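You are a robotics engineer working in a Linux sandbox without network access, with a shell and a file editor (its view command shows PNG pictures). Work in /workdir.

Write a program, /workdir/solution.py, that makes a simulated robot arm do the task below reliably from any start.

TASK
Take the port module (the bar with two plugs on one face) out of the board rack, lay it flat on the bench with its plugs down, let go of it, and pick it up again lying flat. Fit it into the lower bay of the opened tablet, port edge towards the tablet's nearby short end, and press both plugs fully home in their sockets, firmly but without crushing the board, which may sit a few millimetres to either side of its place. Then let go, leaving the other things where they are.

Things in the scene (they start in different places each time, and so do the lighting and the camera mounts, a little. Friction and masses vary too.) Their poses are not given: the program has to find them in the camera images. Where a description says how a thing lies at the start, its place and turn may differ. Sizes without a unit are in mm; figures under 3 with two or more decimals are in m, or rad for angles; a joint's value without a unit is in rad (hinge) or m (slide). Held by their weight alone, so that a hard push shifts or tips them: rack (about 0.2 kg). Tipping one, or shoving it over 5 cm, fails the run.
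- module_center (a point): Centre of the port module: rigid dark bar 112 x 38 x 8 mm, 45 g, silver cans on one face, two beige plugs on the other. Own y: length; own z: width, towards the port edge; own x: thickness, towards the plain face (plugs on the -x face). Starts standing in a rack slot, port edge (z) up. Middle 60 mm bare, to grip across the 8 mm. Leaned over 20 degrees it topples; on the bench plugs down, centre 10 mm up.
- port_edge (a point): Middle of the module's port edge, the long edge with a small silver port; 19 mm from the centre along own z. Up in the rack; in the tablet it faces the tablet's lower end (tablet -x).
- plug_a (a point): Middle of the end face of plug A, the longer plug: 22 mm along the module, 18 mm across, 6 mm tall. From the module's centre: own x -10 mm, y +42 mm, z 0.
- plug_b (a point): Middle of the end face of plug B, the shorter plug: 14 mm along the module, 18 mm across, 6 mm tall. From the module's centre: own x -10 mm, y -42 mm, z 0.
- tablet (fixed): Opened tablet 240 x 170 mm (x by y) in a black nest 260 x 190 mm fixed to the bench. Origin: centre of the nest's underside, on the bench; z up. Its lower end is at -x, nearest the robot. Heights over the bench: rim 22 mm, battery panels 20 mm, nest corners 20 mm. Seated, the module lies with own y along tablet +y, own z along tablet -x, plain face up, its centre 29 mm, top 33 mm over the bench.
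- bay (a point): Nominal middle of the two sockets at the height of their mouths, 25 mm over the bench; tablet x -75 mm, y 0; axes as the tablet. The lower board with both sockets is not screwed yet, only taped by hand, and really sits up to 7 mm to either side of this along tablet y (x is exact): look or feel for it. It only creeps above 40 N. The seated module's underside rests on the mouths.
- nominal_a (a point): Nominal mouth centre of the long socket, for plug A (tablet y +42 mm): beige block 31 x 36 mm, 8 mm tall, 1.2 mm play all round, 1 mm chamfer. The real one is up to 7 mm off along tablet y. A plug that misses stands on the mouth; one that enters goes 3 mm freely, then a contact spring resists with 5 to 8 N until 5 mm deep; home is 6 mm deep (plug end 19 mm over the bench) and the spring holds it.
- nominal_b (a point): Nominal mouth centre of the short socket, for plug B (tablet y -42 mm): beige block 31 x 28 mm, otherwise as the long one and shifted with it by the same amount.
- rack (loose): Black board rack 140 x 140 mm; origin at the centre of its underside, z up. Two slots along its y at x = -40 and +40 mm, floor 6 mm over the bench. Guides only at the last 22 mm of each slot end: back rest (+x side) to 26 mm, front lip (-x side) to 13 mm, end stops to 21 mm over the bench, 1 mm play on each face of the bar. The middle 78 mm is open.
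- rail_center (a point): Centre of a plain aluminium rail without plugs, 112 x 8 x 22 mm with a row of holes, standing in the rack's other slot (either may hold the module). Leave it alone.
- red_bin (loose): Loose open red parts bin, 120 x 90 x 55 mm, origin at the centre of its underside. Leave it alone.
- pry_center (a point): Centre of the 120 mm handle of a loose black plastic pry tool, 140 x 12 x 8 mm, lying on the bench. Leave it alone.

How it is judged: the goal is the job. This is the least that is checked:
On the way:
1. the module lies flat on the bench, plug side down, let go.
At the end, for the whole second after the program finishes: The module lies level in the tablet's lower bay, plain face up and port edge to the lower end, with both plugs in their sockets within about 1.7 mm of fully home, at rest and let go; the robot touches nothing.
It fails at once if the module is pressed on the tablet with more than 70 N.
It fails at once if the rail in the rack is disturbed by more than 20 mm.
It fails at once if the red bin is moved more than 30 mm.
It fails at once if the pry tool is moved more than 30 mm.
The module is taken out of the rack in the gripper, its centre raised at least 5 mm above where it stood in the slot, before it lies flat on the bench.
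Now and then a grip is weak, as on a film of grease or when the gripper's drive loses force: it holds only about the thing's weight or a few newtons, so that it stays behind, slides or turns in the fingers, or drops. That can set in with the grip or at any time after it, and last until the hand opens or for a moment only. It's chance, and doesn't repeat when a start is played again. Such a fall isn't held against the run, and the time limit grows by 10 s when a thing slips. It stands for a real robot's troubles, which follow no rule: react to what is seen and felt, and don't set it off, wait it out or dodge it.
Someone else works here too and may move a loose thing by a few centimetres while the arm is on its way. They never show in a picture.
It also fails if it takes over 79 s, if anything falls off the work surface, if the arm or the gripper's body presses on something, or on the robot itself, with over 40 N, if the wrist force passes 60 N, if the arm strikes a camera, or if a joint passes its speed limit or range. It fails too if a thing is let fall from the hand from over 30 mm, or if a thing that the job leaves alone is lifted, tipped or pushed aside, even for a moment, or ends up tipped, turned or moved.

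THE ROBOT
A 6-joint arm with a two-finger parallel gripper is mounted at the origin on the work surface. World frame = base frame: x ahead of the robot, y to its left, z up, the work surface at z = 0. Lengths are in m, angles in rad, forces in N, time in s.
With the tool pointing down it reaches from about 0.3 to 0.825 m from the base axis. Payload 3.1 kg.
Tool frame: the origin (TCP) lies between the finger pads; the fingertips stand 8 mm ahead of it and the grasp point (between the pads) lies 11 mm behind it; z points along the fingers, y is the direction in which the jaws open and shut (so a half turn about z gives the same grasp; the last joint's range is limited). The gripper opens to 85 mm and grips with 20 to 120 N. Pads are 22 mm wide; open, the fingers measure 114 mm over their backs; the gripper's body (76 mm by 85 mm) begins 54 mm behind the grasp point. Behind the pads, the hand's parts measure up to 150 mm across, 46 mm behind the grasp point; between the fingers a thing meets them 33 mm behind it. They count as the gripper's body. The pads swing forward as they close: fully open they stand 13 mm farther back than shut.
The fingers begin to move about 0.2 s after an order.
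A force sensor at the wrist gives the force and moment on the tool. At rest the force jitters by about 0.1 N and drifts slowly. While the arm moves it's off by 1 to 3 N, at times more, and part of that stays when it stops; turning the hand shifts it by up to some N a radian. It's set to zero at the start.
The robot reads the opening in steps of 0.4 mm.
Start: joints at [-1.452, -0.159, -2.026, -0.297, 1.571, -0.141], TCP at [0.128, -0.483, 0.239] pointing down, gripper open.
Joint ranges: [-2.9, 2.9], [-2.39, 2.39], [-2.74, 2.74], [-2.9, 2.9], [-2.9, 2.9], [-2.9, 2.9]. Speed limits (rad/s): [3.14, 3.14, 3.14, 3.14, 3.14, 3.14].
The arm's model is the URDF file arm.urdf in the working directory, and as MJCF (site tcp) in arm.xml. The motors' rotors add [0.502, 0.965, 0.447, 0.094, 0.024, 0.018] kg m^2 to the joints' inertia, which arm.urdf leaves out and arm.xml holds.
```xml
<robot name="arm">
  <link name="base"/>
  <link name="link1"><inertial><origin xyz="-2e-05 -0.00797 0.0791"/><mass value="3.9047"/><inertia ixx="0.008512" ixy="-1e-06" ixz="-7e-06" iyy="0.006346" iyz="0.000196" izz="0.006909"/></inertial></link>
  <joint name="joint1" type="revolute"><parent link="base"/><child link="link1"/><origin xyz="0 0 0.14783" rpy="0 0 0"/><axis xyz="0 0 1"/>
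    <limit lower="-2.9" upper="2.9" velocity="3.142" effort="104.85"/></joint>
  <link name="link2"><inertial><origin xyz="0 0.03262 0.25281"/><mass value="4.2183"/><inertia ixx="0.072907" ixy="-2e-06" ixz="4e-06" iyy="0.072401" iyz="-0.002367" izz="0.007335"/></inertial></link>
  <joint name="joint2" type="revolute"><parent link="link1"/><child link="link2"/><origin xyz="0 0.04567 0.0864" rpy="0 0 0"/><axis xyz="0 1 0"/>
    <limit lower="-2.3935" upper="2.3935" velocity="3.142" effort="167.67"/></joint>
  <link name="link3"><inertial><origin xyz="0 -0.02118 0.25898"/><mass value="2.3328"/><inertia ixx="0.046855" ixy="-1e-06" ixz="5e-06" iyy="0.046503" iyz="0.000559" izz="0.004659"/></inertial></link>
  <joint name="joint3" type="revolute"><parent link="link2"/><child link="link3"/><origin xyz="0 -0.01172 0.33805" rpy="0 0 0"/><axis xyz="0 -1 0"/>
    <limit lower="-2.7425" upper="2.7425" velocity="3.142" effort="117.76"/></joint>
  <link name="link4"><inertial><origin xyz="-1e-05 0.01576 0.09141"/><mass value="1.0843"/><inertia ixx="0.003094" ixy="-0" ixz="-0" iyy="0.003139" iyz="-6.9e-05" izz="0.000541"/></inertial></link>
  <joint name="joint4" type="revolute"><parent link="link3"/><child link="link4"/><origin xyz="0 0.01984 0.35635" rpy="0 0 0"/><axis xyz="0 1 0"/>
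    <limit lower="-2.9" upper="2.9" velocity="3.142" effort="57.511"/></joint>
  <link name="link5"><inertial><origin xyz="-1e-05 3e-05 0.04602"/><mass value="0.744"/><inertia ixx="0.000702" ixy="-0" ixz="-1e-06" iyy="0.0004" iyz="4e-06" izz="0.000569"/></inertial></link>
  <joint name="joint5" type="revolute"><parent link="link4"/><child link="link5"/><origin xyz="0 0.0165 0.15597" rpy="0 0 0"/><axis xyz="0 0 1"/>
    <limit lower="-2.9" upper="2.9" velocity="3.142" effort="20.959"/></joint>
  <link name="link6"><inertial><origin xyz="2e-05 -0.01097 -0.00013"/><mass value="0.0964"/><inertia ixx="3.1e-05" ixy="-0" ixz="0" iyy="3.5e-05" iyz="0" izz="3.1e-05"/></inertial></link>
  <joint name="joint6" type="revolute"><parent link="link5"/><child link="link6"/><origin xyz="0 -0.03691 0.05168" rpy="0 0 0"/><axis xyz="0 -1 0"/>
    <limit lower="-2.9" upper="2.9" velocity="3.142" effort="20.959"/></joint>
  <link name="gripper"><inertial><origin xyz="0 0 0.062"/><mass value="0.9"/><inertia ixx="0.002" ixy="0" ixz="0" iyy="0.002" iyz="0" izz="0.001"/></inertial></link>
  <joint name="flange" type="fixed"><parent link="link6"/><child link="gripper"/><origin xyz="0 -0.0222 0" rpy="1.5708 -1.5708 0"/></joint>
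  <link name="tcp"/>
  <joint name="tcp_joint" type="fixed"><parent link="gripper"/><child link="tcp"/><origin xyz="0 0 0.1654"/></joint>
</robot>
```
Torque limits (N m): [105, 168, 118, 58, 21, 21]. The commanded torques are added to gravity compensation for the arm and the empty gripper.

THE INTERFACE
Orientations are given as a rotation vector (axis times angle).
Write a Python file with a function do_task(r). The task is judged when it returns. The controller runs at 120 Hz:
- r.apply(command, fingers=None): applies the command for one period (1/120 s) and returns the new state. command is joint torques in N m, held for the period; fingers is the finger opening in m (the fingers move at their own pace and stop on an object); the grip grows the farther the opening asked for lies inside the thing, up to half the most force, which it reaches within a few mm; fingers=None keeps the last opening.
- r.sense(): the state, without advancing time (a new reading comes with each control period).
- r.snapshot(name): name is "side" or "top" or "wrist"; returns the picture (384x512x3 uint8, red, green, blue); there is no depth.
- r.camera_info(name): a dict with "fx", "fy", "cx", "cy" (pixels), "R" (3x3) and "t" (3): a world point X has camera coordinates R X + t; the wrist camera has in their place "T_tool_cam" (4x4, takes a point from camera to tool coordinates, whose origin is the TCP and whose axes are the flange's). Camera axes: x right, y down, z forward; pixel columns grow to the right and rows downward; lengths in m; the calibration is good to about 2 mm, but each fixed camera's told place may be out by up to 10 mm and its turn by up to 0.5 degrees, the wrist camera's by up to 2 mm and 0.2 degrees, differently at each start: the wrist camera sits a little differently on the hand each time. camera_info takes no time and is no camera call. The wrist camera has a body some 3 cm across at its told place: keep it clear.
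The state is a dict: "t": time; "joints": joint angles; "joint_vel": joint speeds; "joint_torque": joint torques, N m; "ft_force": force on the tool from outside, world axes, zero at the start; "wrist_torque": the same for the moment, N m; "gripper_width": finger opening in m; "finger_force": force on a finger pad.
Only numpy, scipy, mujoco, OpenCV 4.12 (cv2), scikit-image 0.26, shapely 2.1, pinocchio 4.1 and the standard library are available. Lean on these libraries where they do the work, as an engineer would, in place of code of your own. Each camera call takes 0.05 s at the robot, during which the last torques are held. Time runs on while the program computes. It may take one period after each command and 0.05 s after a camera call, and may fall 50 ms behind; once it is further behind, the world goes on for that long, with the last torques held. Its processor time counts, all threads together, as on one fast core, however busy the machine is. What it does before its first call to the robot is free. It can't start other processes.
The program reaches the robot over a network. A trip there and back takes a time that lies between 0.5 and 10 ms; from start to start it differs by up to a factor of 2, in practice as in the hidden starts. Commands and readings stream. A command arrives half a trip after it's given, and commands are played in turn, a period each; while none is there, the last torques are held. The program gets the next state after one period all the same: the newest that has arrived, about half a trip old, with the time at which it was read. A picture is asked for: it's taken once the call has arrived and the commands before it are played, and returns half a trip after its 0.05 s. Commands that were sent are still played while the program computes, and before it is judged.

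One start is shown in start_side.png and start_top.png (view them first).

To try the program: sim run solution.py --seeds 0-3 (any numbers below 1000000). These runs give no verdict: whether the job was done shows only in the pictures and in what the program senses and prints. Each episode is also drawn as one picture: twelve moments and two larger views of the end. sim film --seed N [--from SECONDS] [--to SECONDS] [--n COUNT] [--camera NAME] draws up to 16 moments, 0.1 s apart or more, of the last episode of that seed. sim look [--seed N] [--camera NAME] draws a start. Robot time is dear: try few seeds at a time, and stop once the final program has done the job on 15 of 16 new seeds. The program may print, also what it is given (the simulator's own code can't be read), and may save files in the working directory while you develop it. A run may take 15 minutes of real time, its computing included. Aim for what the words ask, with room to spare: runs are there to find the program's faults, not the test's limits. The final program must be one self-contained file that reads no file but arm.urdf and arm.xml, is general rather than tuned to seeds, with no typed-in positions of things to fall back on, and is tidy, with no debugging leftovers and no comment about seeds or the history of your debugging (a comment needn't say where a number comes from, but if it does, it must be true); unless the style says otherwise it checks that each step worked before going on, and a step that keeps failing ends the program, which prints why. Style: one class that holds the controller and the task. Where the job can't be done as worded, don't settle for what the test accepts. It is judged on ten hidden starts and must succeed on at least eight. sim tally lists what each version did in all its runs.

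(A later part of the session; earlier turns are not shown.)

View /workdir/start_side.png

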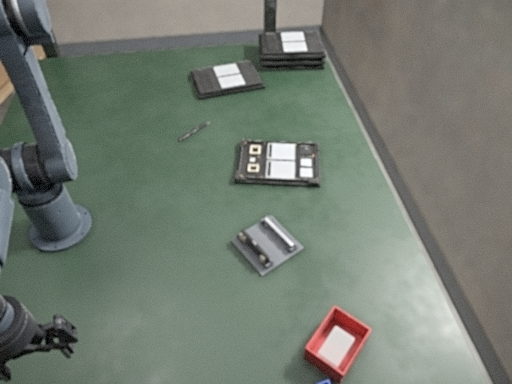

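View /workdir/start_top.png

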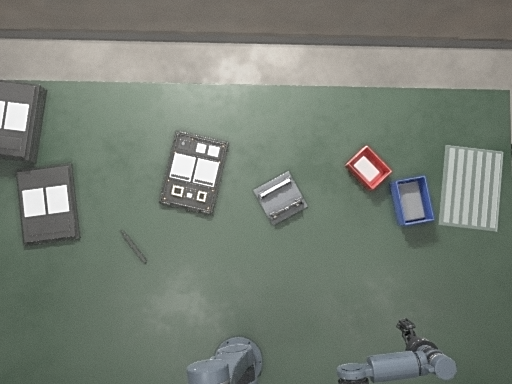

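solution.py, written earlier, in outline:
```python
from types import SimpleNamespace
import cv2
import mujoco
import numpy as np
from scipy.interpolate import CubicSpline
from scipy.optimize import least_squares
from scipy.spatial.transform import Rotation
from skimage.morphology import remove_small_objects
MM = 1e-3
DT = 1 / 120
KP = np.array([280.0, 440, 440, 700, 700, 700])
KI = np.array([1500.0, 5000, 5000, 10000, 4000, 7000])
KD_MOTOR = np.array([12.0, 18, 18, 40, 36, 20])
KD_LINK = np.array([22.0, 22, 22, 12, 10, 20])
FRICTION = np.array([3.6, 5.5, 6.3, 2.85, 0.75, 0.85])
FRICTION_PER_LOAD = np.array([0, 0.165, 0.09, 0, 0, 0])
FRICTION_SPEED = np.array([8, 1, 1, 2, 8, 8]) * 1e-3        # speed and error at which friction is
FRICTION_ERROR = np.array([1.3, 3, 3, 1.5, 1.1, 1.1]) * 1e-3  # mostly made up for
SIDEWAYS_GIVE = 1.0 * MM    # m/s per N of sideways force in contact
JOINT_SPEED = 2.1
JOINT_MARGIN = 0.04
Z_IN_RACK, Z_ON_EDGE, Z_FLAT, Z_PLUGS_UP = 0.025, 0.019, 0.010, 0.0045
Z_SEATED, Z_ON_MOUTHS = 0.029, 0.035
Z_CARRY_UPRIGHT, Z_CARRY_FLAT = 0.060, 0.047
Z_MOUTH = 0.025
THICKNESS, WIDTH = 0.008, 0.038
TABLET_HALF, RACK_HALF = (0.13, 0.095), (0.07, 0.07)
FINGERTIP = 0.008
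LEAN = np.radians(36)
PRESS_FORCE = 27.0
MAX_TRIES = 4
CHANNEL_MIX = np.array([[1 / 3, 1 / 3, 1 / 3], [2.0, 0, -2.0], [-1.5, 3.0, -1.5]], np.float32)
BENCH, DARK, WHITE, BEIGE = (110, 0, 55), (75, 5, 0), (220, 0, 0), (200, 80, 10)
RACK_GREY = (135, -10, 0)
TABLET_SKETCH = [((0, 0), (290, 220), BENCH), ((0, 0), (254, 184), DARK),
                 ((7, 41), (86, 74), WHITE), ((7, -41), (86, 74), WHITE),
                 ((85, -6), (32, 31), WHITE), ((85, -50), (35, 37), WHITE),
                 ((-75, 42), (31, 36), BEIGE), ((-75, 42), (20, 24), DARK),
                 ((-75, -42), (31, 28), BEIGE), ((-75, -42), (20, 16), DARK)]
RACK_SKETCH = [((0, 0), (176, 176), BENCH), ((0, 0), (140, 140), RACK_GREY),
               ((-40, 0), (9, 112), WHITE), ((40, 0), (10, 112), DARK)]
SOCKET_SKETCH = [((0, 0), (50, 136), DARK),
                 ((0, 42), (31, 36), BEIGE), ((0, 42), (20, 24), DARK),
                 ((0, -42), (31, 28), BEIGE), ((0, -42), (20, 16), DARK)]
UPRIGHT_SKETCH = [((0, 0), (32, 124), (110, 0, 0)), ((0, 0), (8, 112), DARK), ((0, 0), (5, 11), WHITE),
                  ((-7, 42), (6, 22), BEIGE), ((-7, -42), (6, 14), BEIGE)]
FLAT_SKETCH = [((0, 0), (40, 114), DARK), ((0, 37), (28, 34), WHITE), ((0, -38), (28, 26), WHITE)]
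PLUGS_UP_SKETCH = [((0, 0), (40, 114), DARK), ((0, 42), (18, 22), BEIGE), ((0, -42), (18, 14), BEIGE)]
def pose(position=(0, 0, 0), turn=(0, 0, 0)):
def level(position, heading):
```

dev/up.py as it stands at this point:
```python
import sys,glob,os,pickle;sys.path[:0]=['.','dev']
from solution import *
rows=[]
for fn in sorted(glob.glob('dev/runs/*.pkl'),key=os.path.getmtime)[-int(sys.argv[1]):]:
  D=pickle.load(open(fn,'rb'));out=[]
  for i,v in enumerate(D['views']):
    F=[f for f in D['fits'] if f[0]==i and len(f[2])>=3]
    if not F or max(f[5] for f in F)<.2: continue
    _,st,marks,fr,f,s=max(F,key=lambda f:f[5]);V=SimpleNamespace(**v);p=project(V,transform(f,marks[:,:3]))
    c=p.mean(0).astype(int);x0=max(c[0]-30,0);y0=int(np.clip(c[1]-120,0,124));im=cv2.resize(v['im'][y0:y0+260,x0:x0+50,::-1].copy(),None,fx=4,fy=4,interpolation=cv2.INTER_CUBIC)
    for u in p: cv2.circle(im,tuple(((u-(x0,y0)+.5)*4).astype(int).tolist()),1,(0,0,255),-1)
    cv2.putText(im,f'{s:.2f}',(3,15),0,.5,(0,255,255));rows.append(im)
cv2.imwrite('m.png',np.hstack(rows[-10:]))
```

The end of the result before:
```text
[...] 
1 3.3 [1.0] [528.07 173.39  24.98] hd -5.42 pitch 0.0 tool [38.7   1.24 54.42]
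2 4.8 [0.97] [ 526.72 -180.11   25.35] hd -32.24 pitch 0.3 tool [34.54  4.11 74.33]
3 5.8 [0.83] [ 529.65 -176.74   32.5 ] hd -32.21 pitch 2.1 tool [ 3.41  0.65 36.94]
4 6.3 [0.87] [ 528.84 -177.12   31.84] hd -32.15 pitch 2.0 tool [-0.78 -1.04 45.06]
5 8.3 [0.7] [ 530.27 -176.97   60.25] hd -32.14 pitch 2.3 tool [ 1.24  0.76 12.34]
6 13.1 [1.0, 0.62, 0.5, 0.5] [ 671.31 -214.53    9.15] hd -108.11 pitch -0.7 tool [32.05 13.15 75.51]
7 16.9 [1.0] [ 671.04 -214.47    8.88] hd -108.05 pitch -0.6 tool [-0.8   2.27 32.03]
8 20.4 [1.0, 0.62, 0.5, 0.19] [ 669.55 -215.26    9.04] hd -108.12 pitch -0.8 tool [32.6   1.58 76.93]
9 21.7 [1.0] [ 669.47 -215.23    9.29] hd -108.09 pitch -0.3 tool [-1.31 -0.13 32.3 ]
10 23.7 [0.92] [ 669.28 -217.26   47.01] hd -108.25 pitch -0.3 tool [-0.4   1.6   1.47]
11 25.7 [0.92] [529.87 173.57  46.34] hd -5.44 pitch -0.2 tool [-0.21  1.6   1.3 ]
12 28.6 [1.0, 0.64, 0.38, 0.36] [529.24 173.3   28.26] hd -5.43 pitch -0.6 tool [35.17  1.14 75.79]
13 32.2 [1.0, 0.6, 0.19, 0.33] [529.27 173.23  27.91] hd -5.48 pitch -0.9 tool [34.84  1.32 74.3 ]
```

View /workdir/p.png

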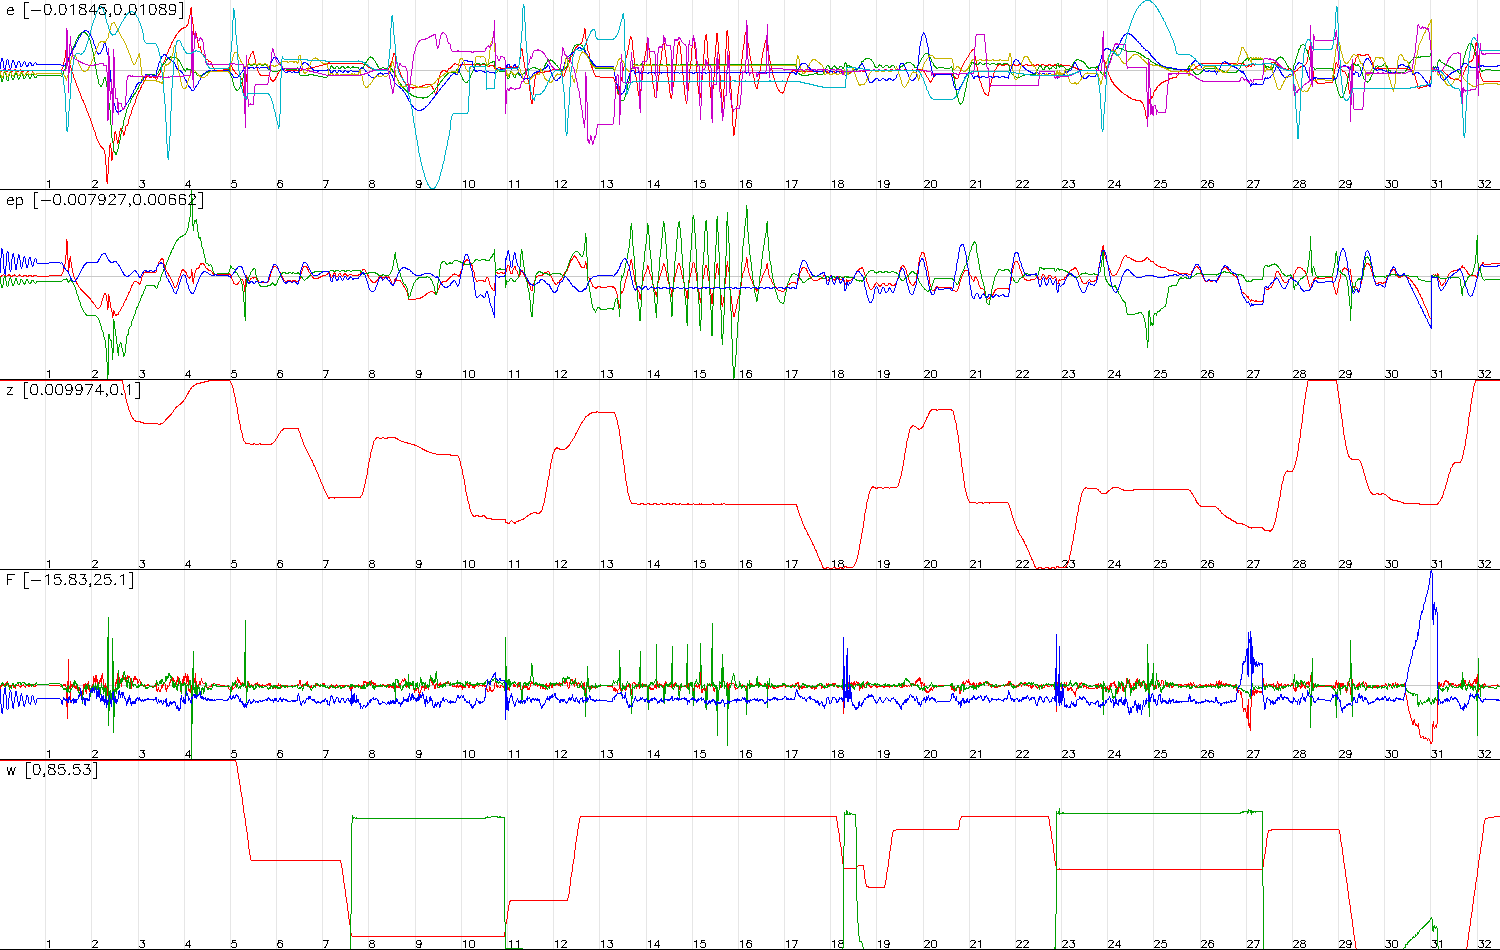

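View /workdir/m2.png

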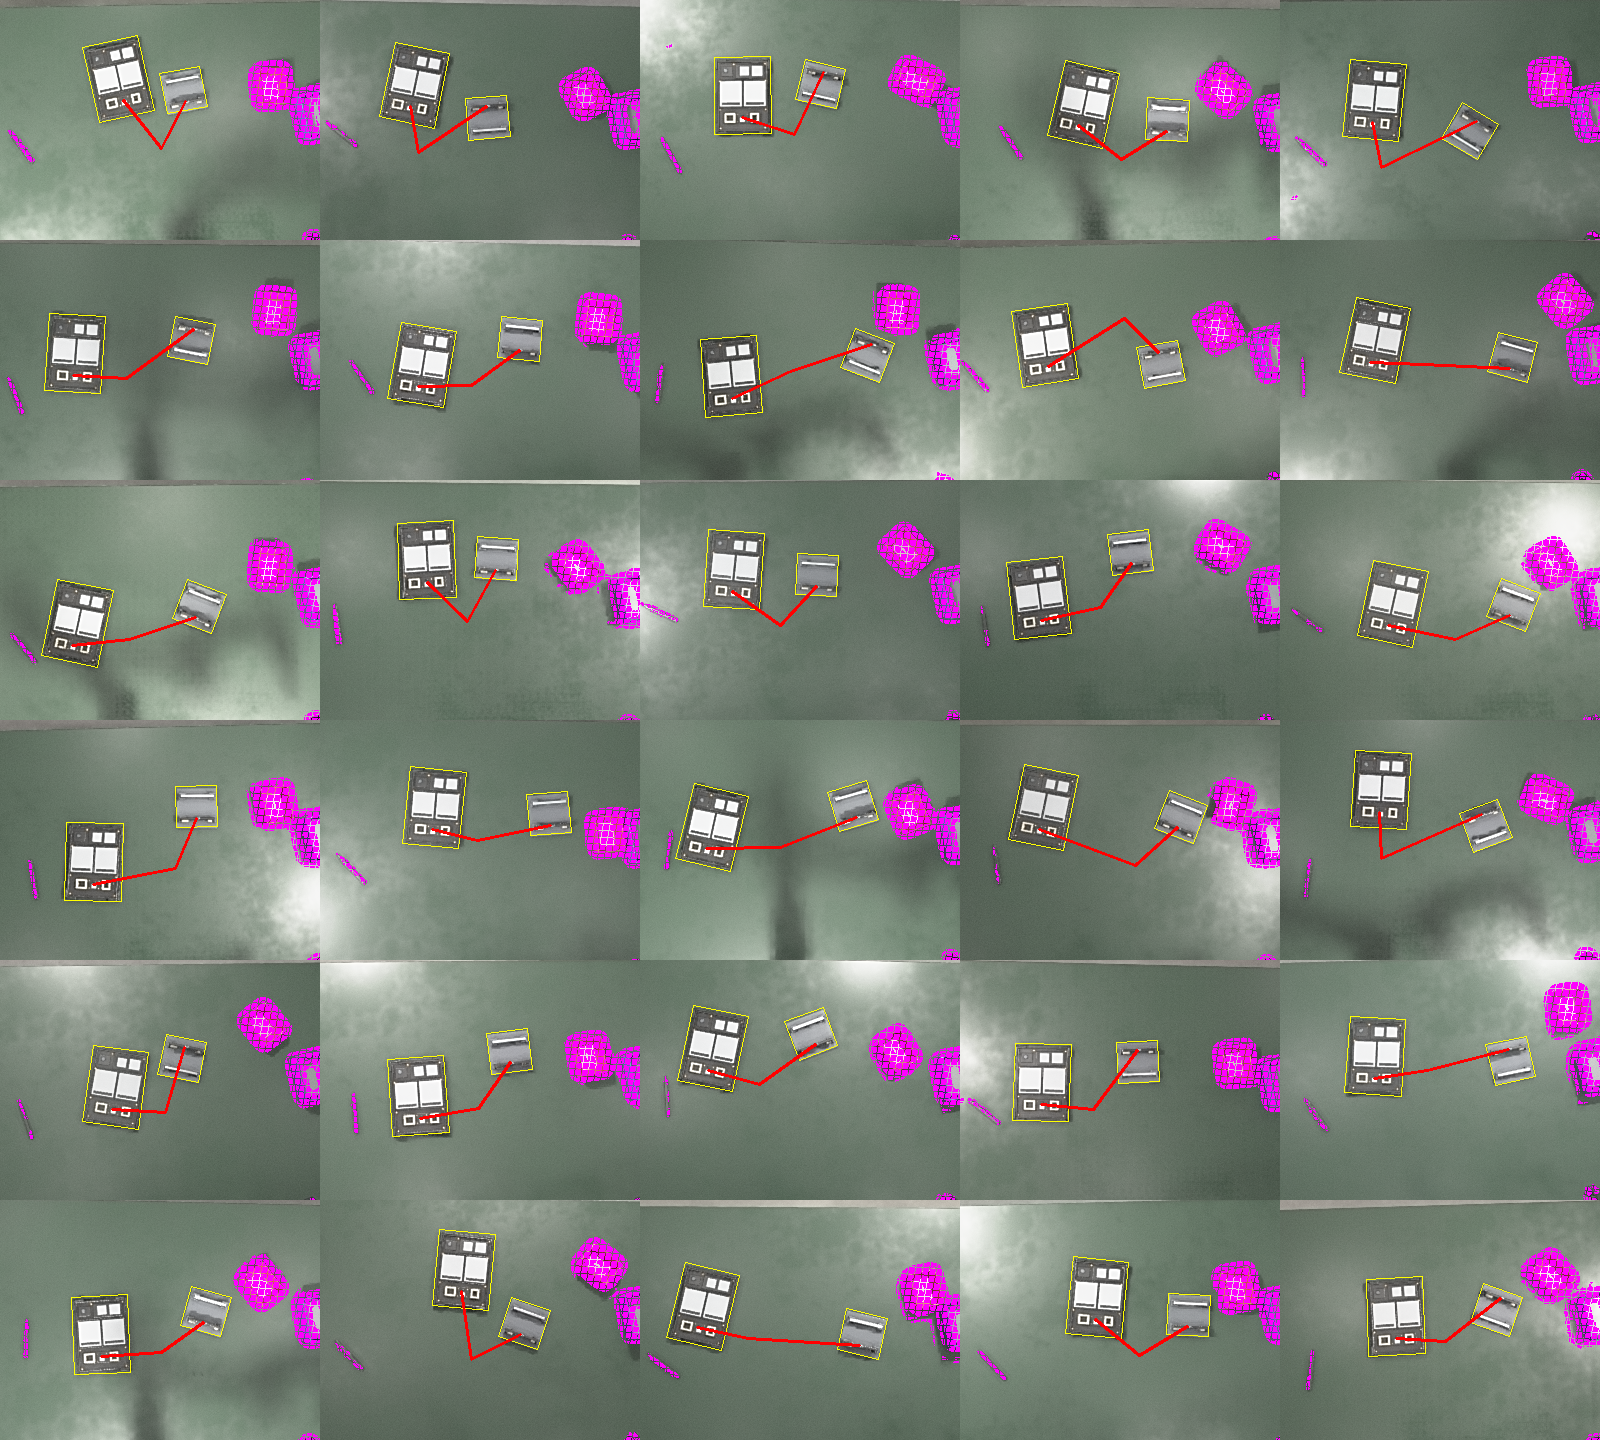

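```bash
cd /workdir; python -c "
import pickle,cv2,numpy as np
a=pickle.load(open('dev/runs/91046_18494.pkl','rb'));b=pickle.load(open('dev/runs/99511_18508.pkl','rb'))
print(a['bench']['rack'].round(3))
v=[a['views'][i]['im'] for i in (0,2,3)]+[b['views'][i]['im'] for i in (2,3,5)]
cv2.imwrite('m2.png',np.vstack([np.hstack(v[:3]),np.hstack(v[3:])])[:,:,::-1])"; sed -i 's/len(f\[2\])>=3/len(f[2])<100 and len(f[2])!=64/' dev/up.py; python dev/up.py 2
```

View /workdir/m2.png

View /workdir/m.png

```text
[[ 0.998  0.068  0.     0.617]
 [-0.068  0.998  0.    -0.171]
 [ 0.     0.     1.     0.025]
 [ 0.     0.     0.     1.   ]]
```

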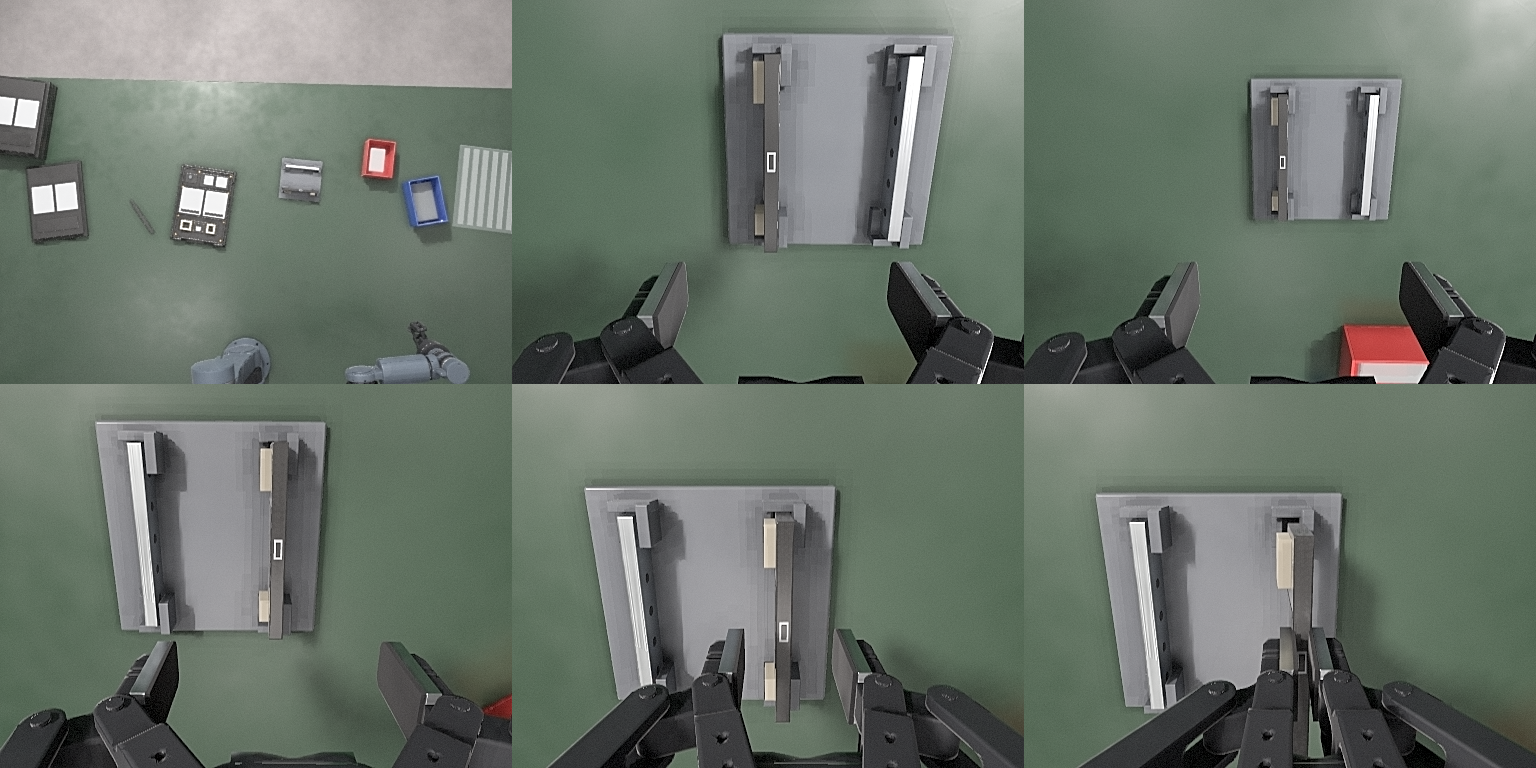

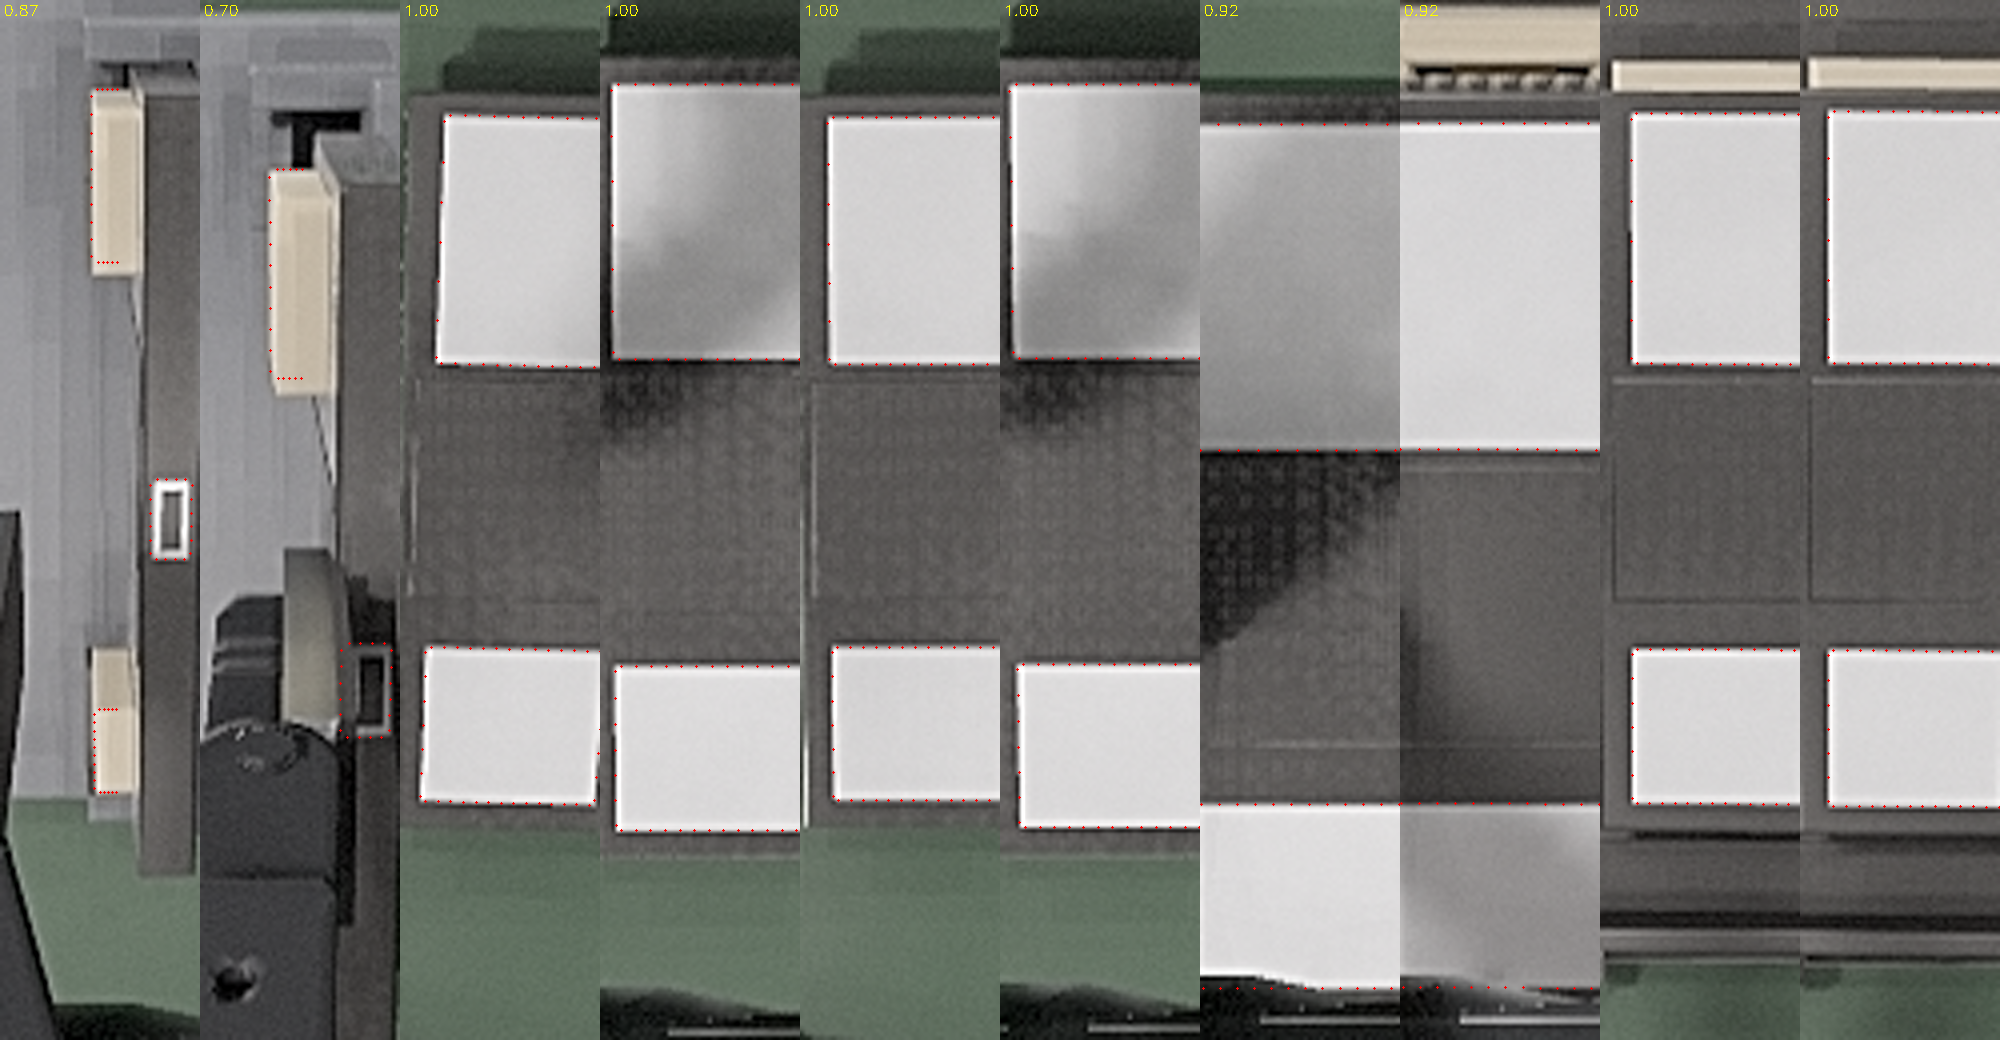

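```bash
cd /workdir; cat > dev/tune2.py <<'E'
import numpy as np,sys
np.set_printoptions(precision=3,suppress=True,linewidth=160)
def sim(P,Jm,Jl,k,b,Fm,Fl,delay,mode):
    kp,kdm,kdl,ki,e0,FR,vs,lam=P.T;N=len(P);J=Jm+Jl;h=1/1200
    th=np.zeros(N);w=th.copy();q=th.copy();qd=th.copy();I=th.copy();qp=q.copy();buf=[th.copy()]*delay
    cost=th.copy();ref=0;errs=[];acc=th.copy()
    for dq,T in [(.8,1.3),(-.1,.7),(.05,.5),(.01,.45),(-.004,.45),(-.3,1.),(-.06,.55),(.002,.45),(.03,.45)]:
        n=int(T*120);es=0;I=I*0
        for i in range(n+120):
            x=min(1,i/n);r=ref+dq*(10*x**3-15*x**4+6*x**5);v=dq*30*x*x*(1-x)**2/T;a=dq*60*x*(1-x)*(1-2*x)/T/T
            e=r-q;vl=(q-qp)*120;qp=q.copy()
            I=np.clip(I+J*ki*(e-np.clip(e,-2e-4,2e-4))/120,-FR,FR)
            u=J*(a+kp*e+kdm*(v-w)+kdl*(v-vl))+I+FR*np.tanh(v/.008+e/e0)
            if mode==1 and v==0:
                u=u/(1+(vl/vs)**2)
            if mode==2 and v==0:
                c=np.abs(vl)>vs;u=np.where(c,0,u);I=np.where(c,0,I)
            for s in range(10):
                buf.append(u);uu=buf.pop(0)
                d=th-q;dz=d-np.clip(d,-b,b);tc=k*dz+(dz!=0)*.002*k*(w-qd)
                wn=w+h*(uu-tc)/Jm;f=Fm*(1+.25*np.exp(-(w/.02)**2))*h/Jm;w=wn-np.clip(wn,-f,f);th=th+h*w
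                qn=qd+h*tc/Jl;f=Fl*h/Jl;qn=qn-np.clip(qn-w,-f,f);acc+=((qn-qd)/h-a)**2*h;qd=qn;q=q+h*qd
            cost+=(np.abs(e)+(i>n)*.1*np.abs(vl))*(1 if i>n+15 else .15)/120
            if i>n+60: es=np.maximum(es,np.abs(e))
        ref+=dq;errs.append(es)
    return np.nan_to_num(cost*1e3,nan=1e3),np.array(errs).T*1e3,np.sqrt(acc)
cases=[(.5,Jl,3000,.0045,F,.25,d) for Jl,F,d in[(.7,4.2,12),(2.5,4.2,22),(1.4,4.2,17),(.7,3.8,22),(2.5,3.6,12),(1.6,4.8,22)]]
mode=int(sys.argv[1]);rng=np.random.default_rng(0)
mu=np.log([280,12,22,1500,.0013,3.6,.015,1]);sd=np.array([.7,.6,.8,.8,.8,.2,.6,0])
for it in range(7):
    P=np.exp(mu+sd*rng.normal(size=(300,8)));P[0]=np.exp(mu);R=[sim(P,*c,mode) for c in cases]
    c=sum(r[0]+r[2]*.3 for r in R);b=np.argsort(c)[:30];mu=np.log(P[b]).mean(0);sd=np.log(P[b]).std(0)*1.15
    if it in(0,6): print(mode,P[0],sd,c[0],np.median(c));[print(r[1][0],r[2][0]) for r in R]
E
for k in 0 1 2; do OMP_NUM_THREADS=1 python dev/tune2.py $k > dev/u$k.txt 2>/dev/null & done
cat > dev/cal2.py <<'E'
import sys,glob,os,pickle;sys.path[:0]=['.','dev']
from solution import *
import solution as S
def V(v): return SimpleNamespace(P=v['P'],eye=v['eye'],tool=v['tool'],image=cv2.GaussianBlur(cv2.transform(v['im'].astype(np.float32),CHANNEL_MIX),(0,0),.7))
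runs=[pickle.load(open(f,'rb')) for f in sorted(glob.glob('dev/runs/*.pkl')+glob.glob('dev/old/*.pkl'))]
sk={'old':UPRIGHT_SKETCH,'new':[((0,0),(32,124),(110,-8,0)),((0,0),(8,112),(80,5,0)),((0,0),(5,11),(190,0,0)),((-7,42),(6,22),(140,80,0)),((-7,-42),(6,14),(140,80,0))],
'narrow':[((0,0),(24,116),(110,-8,0)),((0,0),(8,112),(85,5,0)),((0,0),(5,11),(190,0,0)),((-7,42),(6,22),(140,90,0)),((-7,-42),(6,14),(140,90,0))]}
for D in runs:
    true=[f[4] for f in D['fits'] if f[4][2,2]>.9 and abs(f[4][2,3]-.025)<.001 and f[5]>.7 and f[0]>1 and f[0]<5 and len(f[2])!=64 and len(f[2])!=2][0]
    i=[f[0] for f in D['fits'] if f[0]>1 and len(f[2]) not in(64,2)][0];v=V(D['views'][i])
    for n,k in sk.items():
        m=match_sketch(v,k,(*true[:2,3]+.01,.037),.06,2*MM,np.radians(np.arange(0,360,5)),4)
        print(n,[(round(s,2),int(plug_offset(f,true)*1e3)) for s,f in m],end=' ')
    print()
data=[]
for D in runs[-4:]:
    for i,v in enumerate(D['views']):
        F=[f for f in D['fits'] if f[0]==i and len(f[2])==84 and f[5]>.95 and f[4][2,3]<.031]
        if F: data.append((V(v),F[0][4],.01 if F[0][4][2,3]<.015 else .029))
for cA,lA,cB,lB,w,h in [(36,34.2,-38,26.2,28,4.4),(36.2,34.2,-37.8,26.4,28,4.4),(36.2,34,-37.8,26.2,27.9,4.2),(36.1,33.9,-37.8,26.1,27.8,4.2),(36.1,34,-37.8,26.2,27.7,4.2),(36.2,34,-37.9,26.,28,4.)]:
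    M=np.r_[rectangle((h,cA,0),(0,lA,w),BRIGHT,(7,14)),rectangle((h,cB,0),(0,lB,w),BRIGHT,(7,14))]
    o=np.array([((f[2,3]-z)*1e3,np.degrees(f[2,1])) for f,z in((fit_marks(v,s,M,FLAT.freedom)[0],z) for v,s,z in data)]);print(cA,lA,cB,lB,w,h,o.mean(0).round(2),o.std(0).round(2))
E
OMP_NUM_THREADS=1 python dev/cal2.py; wait; cat dev/u?.txt
```

```text
old [(0.53, 1), (0.4, 87), (0.27, 29), (0.26, 87)] new [(0.45, 1), (0.34, 89), (0.23, 38), (0.22, 90)] narrow [(0.48, 1), (0.48, 89), (0.35, 90), (0.26, 86)] 
old [(0.5, 2), (0.32, 122), (0.28, 125), (0.28, 165)] new [(0.46, 2), (0.25, 124), (0.23, 24), (0.21, 48)] narrow [(0.49, 2), (0.28, 87), (0.28, 56), (0.26, 24)] 
old [(0.55, 0), (0.4, 124), (0.31, 22), (0.25, 146)] new [(0.48, 0), (0.29, 124), (0.26, 24), (0.22, 34)] narrow [(0.51, 0), (0.31, 86), (0.3, 24), (0.27, 27)] 
old [(0.36, 1), (0.25, 126), (0.24, 69), (0.2, 88)] new [(0.38, 1), (0.26, 123), (0.23, 86), (0.2, 88)] narrow [(0.4, 1), (0.26, 87), (0.23, 126), (0.2, 40)] 
old [(0.51, 0), (0.25, 85), (0.23, 42), (0.23, 28)] new [(0.44, 0), (0.23, 114), (0.23, 86), (0.22, 126)] narrow [(0.47, 0), (0.35, 86), (0.33, 114), (0.31, 129)] 
old [(0.55, 1), (0.31, 87), (0.27, 30), (0.23, 28)] new [(0.5, 1), (0.3, 87), (0.24, 30), (0.21, 88)] narrow [(0.54, 1), (0.41, 87), (0.28, 30), (0.24, 87)] 
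old [(0.36, 126), (0.33, 169), (0.32, 1), (0.28, 159)] new [(0.37, 1), (0.26, 86), (0.25, 125), (0.2, 163)] narrow [(0.42, 1), (0.35, 87), (0.2, 163), (0.2, 31)] 
old [(0.48, 3), (0.3, 25), (0.3, 87), (0.25, 17)] new [(0.41, 3), (0.28, 87), (0.26, 25), (0.2, 87)] narrow [(0.44, 3), (0.42, 87), (0.34, 87), (0.3, 25)] 
36 34.2 -38 26.2 28 4.4 [-0.78 -0.64] [0.17 0.22]
36.2 34.2 -37.8 26.4 28 4.4 [-0.62 -0.37] [0.23 0.25]
36.2 34 -37.8 26.2 27.9 4.2 [-0.04 -0.1 ] [0.21 0.24]
36.1 33.9 -37.8 26.1 27.8 4.2 [ 0.36 -0.04] [0.22 0.3 ]
36.1 34 -37.8 26.2 27.7 4.2 [0.41 0.06] [0.24 0.27]
36.2 34 -37.9 26.0 28 4.0 [-0.21 -0.38] [0.24 0.27]
0 [ 280.      12.      22.    1500.       0.001    3.6      0.015    1.   ] [0.454 0.3   0.501 0.692 0.992 0.181 0.707 0.   ] 4.0506575060944757e+43 nan
[1.257 0.238 4.936 0.633 1.067 0.996 1.546 0.503 0.33 ] 5.0647088849436095
[3.243e+05 4.203e+10 1.355e+15 3.285e+19 8.461e+23 7.822e+29 3.613e+34 9.489e+38 2.204e+43] 5.159501299549927e+43
[0.094 0.221 0.912 1.509 0.87  2.438 1.368 1.219 9.538] 6.70084281761199
[0.787 1.178 0.254 0.479 0.799 0.822 5.721 5.763 0.269] 6.760185144717768
[0.617 0.879 0.887 6.317 6.277 0.603 0.549 0.666 6.247] 6.385858896108578
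[3.323 0.199 0.972 0.804 0.209 0.43  0.2   0.195 2.157] 2.8984863882499092
0 [120.8     8.592  15.702 691.138   0.003   3.451   0.015   1.   ] [0.181 0.08  0.103 0.234 0.278 0.051 1.768 0.   ] 96.63524342614886 107.44862439573164
[2.361 1.172 0.434 0.331 3.669 2.398 0.362 1.638 0.373] 3.5550605216645828
[1.92  2.413 0.2   3.906 1.541 1.725 0.857 0.276 2.781] 2.8454335461592177
[0.724 0.61  2.384 1.868 2.165 0.591 0.677 2.641 1.295] 2.415618721031935
[3.286 0.539 1.321 0.165 0.548 2.995 1.613 0.387 0.719] 3.4701553512804733
[1.1   2.411 0.302 0.803 0.884 2.457 1.46  0.54  1.889] 1.4936551743107984
[3.344 0.233 4.293 1.088 0.201 1.466 1.3   0.7   0.912] 2.4976080045355182
1 [ 280.      12.      22.    1500.       0.001    3.6      0.015    1.   ] [0.433 0.331 0.474 0.619 1.056 0.175 0.659 0.   ] 1732886646139.6252 2.8590266154115938e+26
[1.257 0.306 3.464 0.676 1.172 1.342 1.383 0.192 1.304] 4.918007519885738
[1.180e+04 1.048e+04 1.168e+05 6.234e+05 3.338e+06 3.133e+09 7.437e+10 3.974e+11 2.127e+12] 473271289915.2372
[0.85  0.938 0.999 1.698 0.842 6.712 0.818 1.245 0.042] 2.6373372169677274
[1.213 0.648 0.335 0.144 1.213 1.152 2.367 1.195 0.596] 4.910226077839061
[0.608 0.761 0.276 7.784 3.325 0.712 0.66  0.676 5.758] 2.231283153404187
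[0.451 0.985 0.875 9.162 9.016 6.331 2.851 0.307 1.161] 3.3785302302564166
1 [153.965   8.261  15.942 766.578   0.003   3.763   0.058   1.   ] [0.172 0.089 0.106 0.258 0.487 0.077 0.756 0.   ] 97.04250188617985 112.794210611964
[1.774 0.525 0.773 0.525 1.875 2.912 0.853 1.147 1.229] 3.7399767759095135
[1.015 1.643 1.076 1.399 0.568 1.55  4.42  1.235 1.725] 2.654986617282749
[0.807 1.317 3.313 1.069 0.724 0.963 0.31  2.31  1.014] 2.4916278532645517
[2.456 1.012 1.7   0.104 0.707 2.977 0.825 1.623 2.048] 3.639979116004303
[0.45  1.62  0.612 2.351 0.197 4.579 0.57  1.43  1.683] 1.533364721686448
[0.787 1.909 2.301 0.382 1.234 1.173 2.15  1.344 1.205] 2.6138457313441825
2 [ 280.      12.      22.    1500.       0.001    3.6      0.015    1.   ] [0.434 0.317 0.529 0.645 1.001 0.205 0.665 0.   ] 1733553408047.723 2.8590268052242543e+26
[1.257 0.238 1.644 1.148 1.375 1.095 1.055 0.945 0.515] 4.631050605979109
[1.181e+04 1.048e+04 1.168e+05 6.236e+05 3.339e+06 3.134e+09 7.440e+10 3.975e+11 2.128e+12] 473453390271.1465
[0.094 0.285 0.881 1.384 0.33  1.815 1.132 1.121 1.938] 2.486437755042895
[0.787 1.178 0.254 0.479 1.09  0.293 0.675 1.056 0.434] 4.618427893167173
[0.617 0.879 0.887 7.857 7.366 0.715 0.782 0.706 8.159] 3.308520843364879
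[1.358 6.571 1.478 1.185 0.107 0.134 0.27  0.075 1.392] 2.9665808105220814
2 [157.39    8.34   15.788 739.954   0.003   3.482   0.02    1.   ] [0.093 0.108 0.074 0.186 0.548 0.059 0.364 0.   ] 102.0191236518018 110.49972350516484
[1.758 0.75  0.803 1.991 1.423 2.652 1.137 0.863 4.03 ] 3.7799416889705024
[0.539 0.463 3.369 0.814 0.536 1.372 4.822 0.497 1.179] 2.8249163427499244
[0.429 0.3   0.867 2.403 1.749 0.272 0.216 1.784 1.406] 2.40141542860948
[2.463 0.382 0.842 1.033 2.347 2.841 0.492 1.508 0.551] 3.6242917862105934
[0.87  1.412 0.842 2.196 1.231 3.213 0.678 1.322 1.963] 1.5394734332081854
[2.268 1.438 3.448 2.245 1.497 1.616 0.526 2.451 1.322] 2.7325176837196428
```

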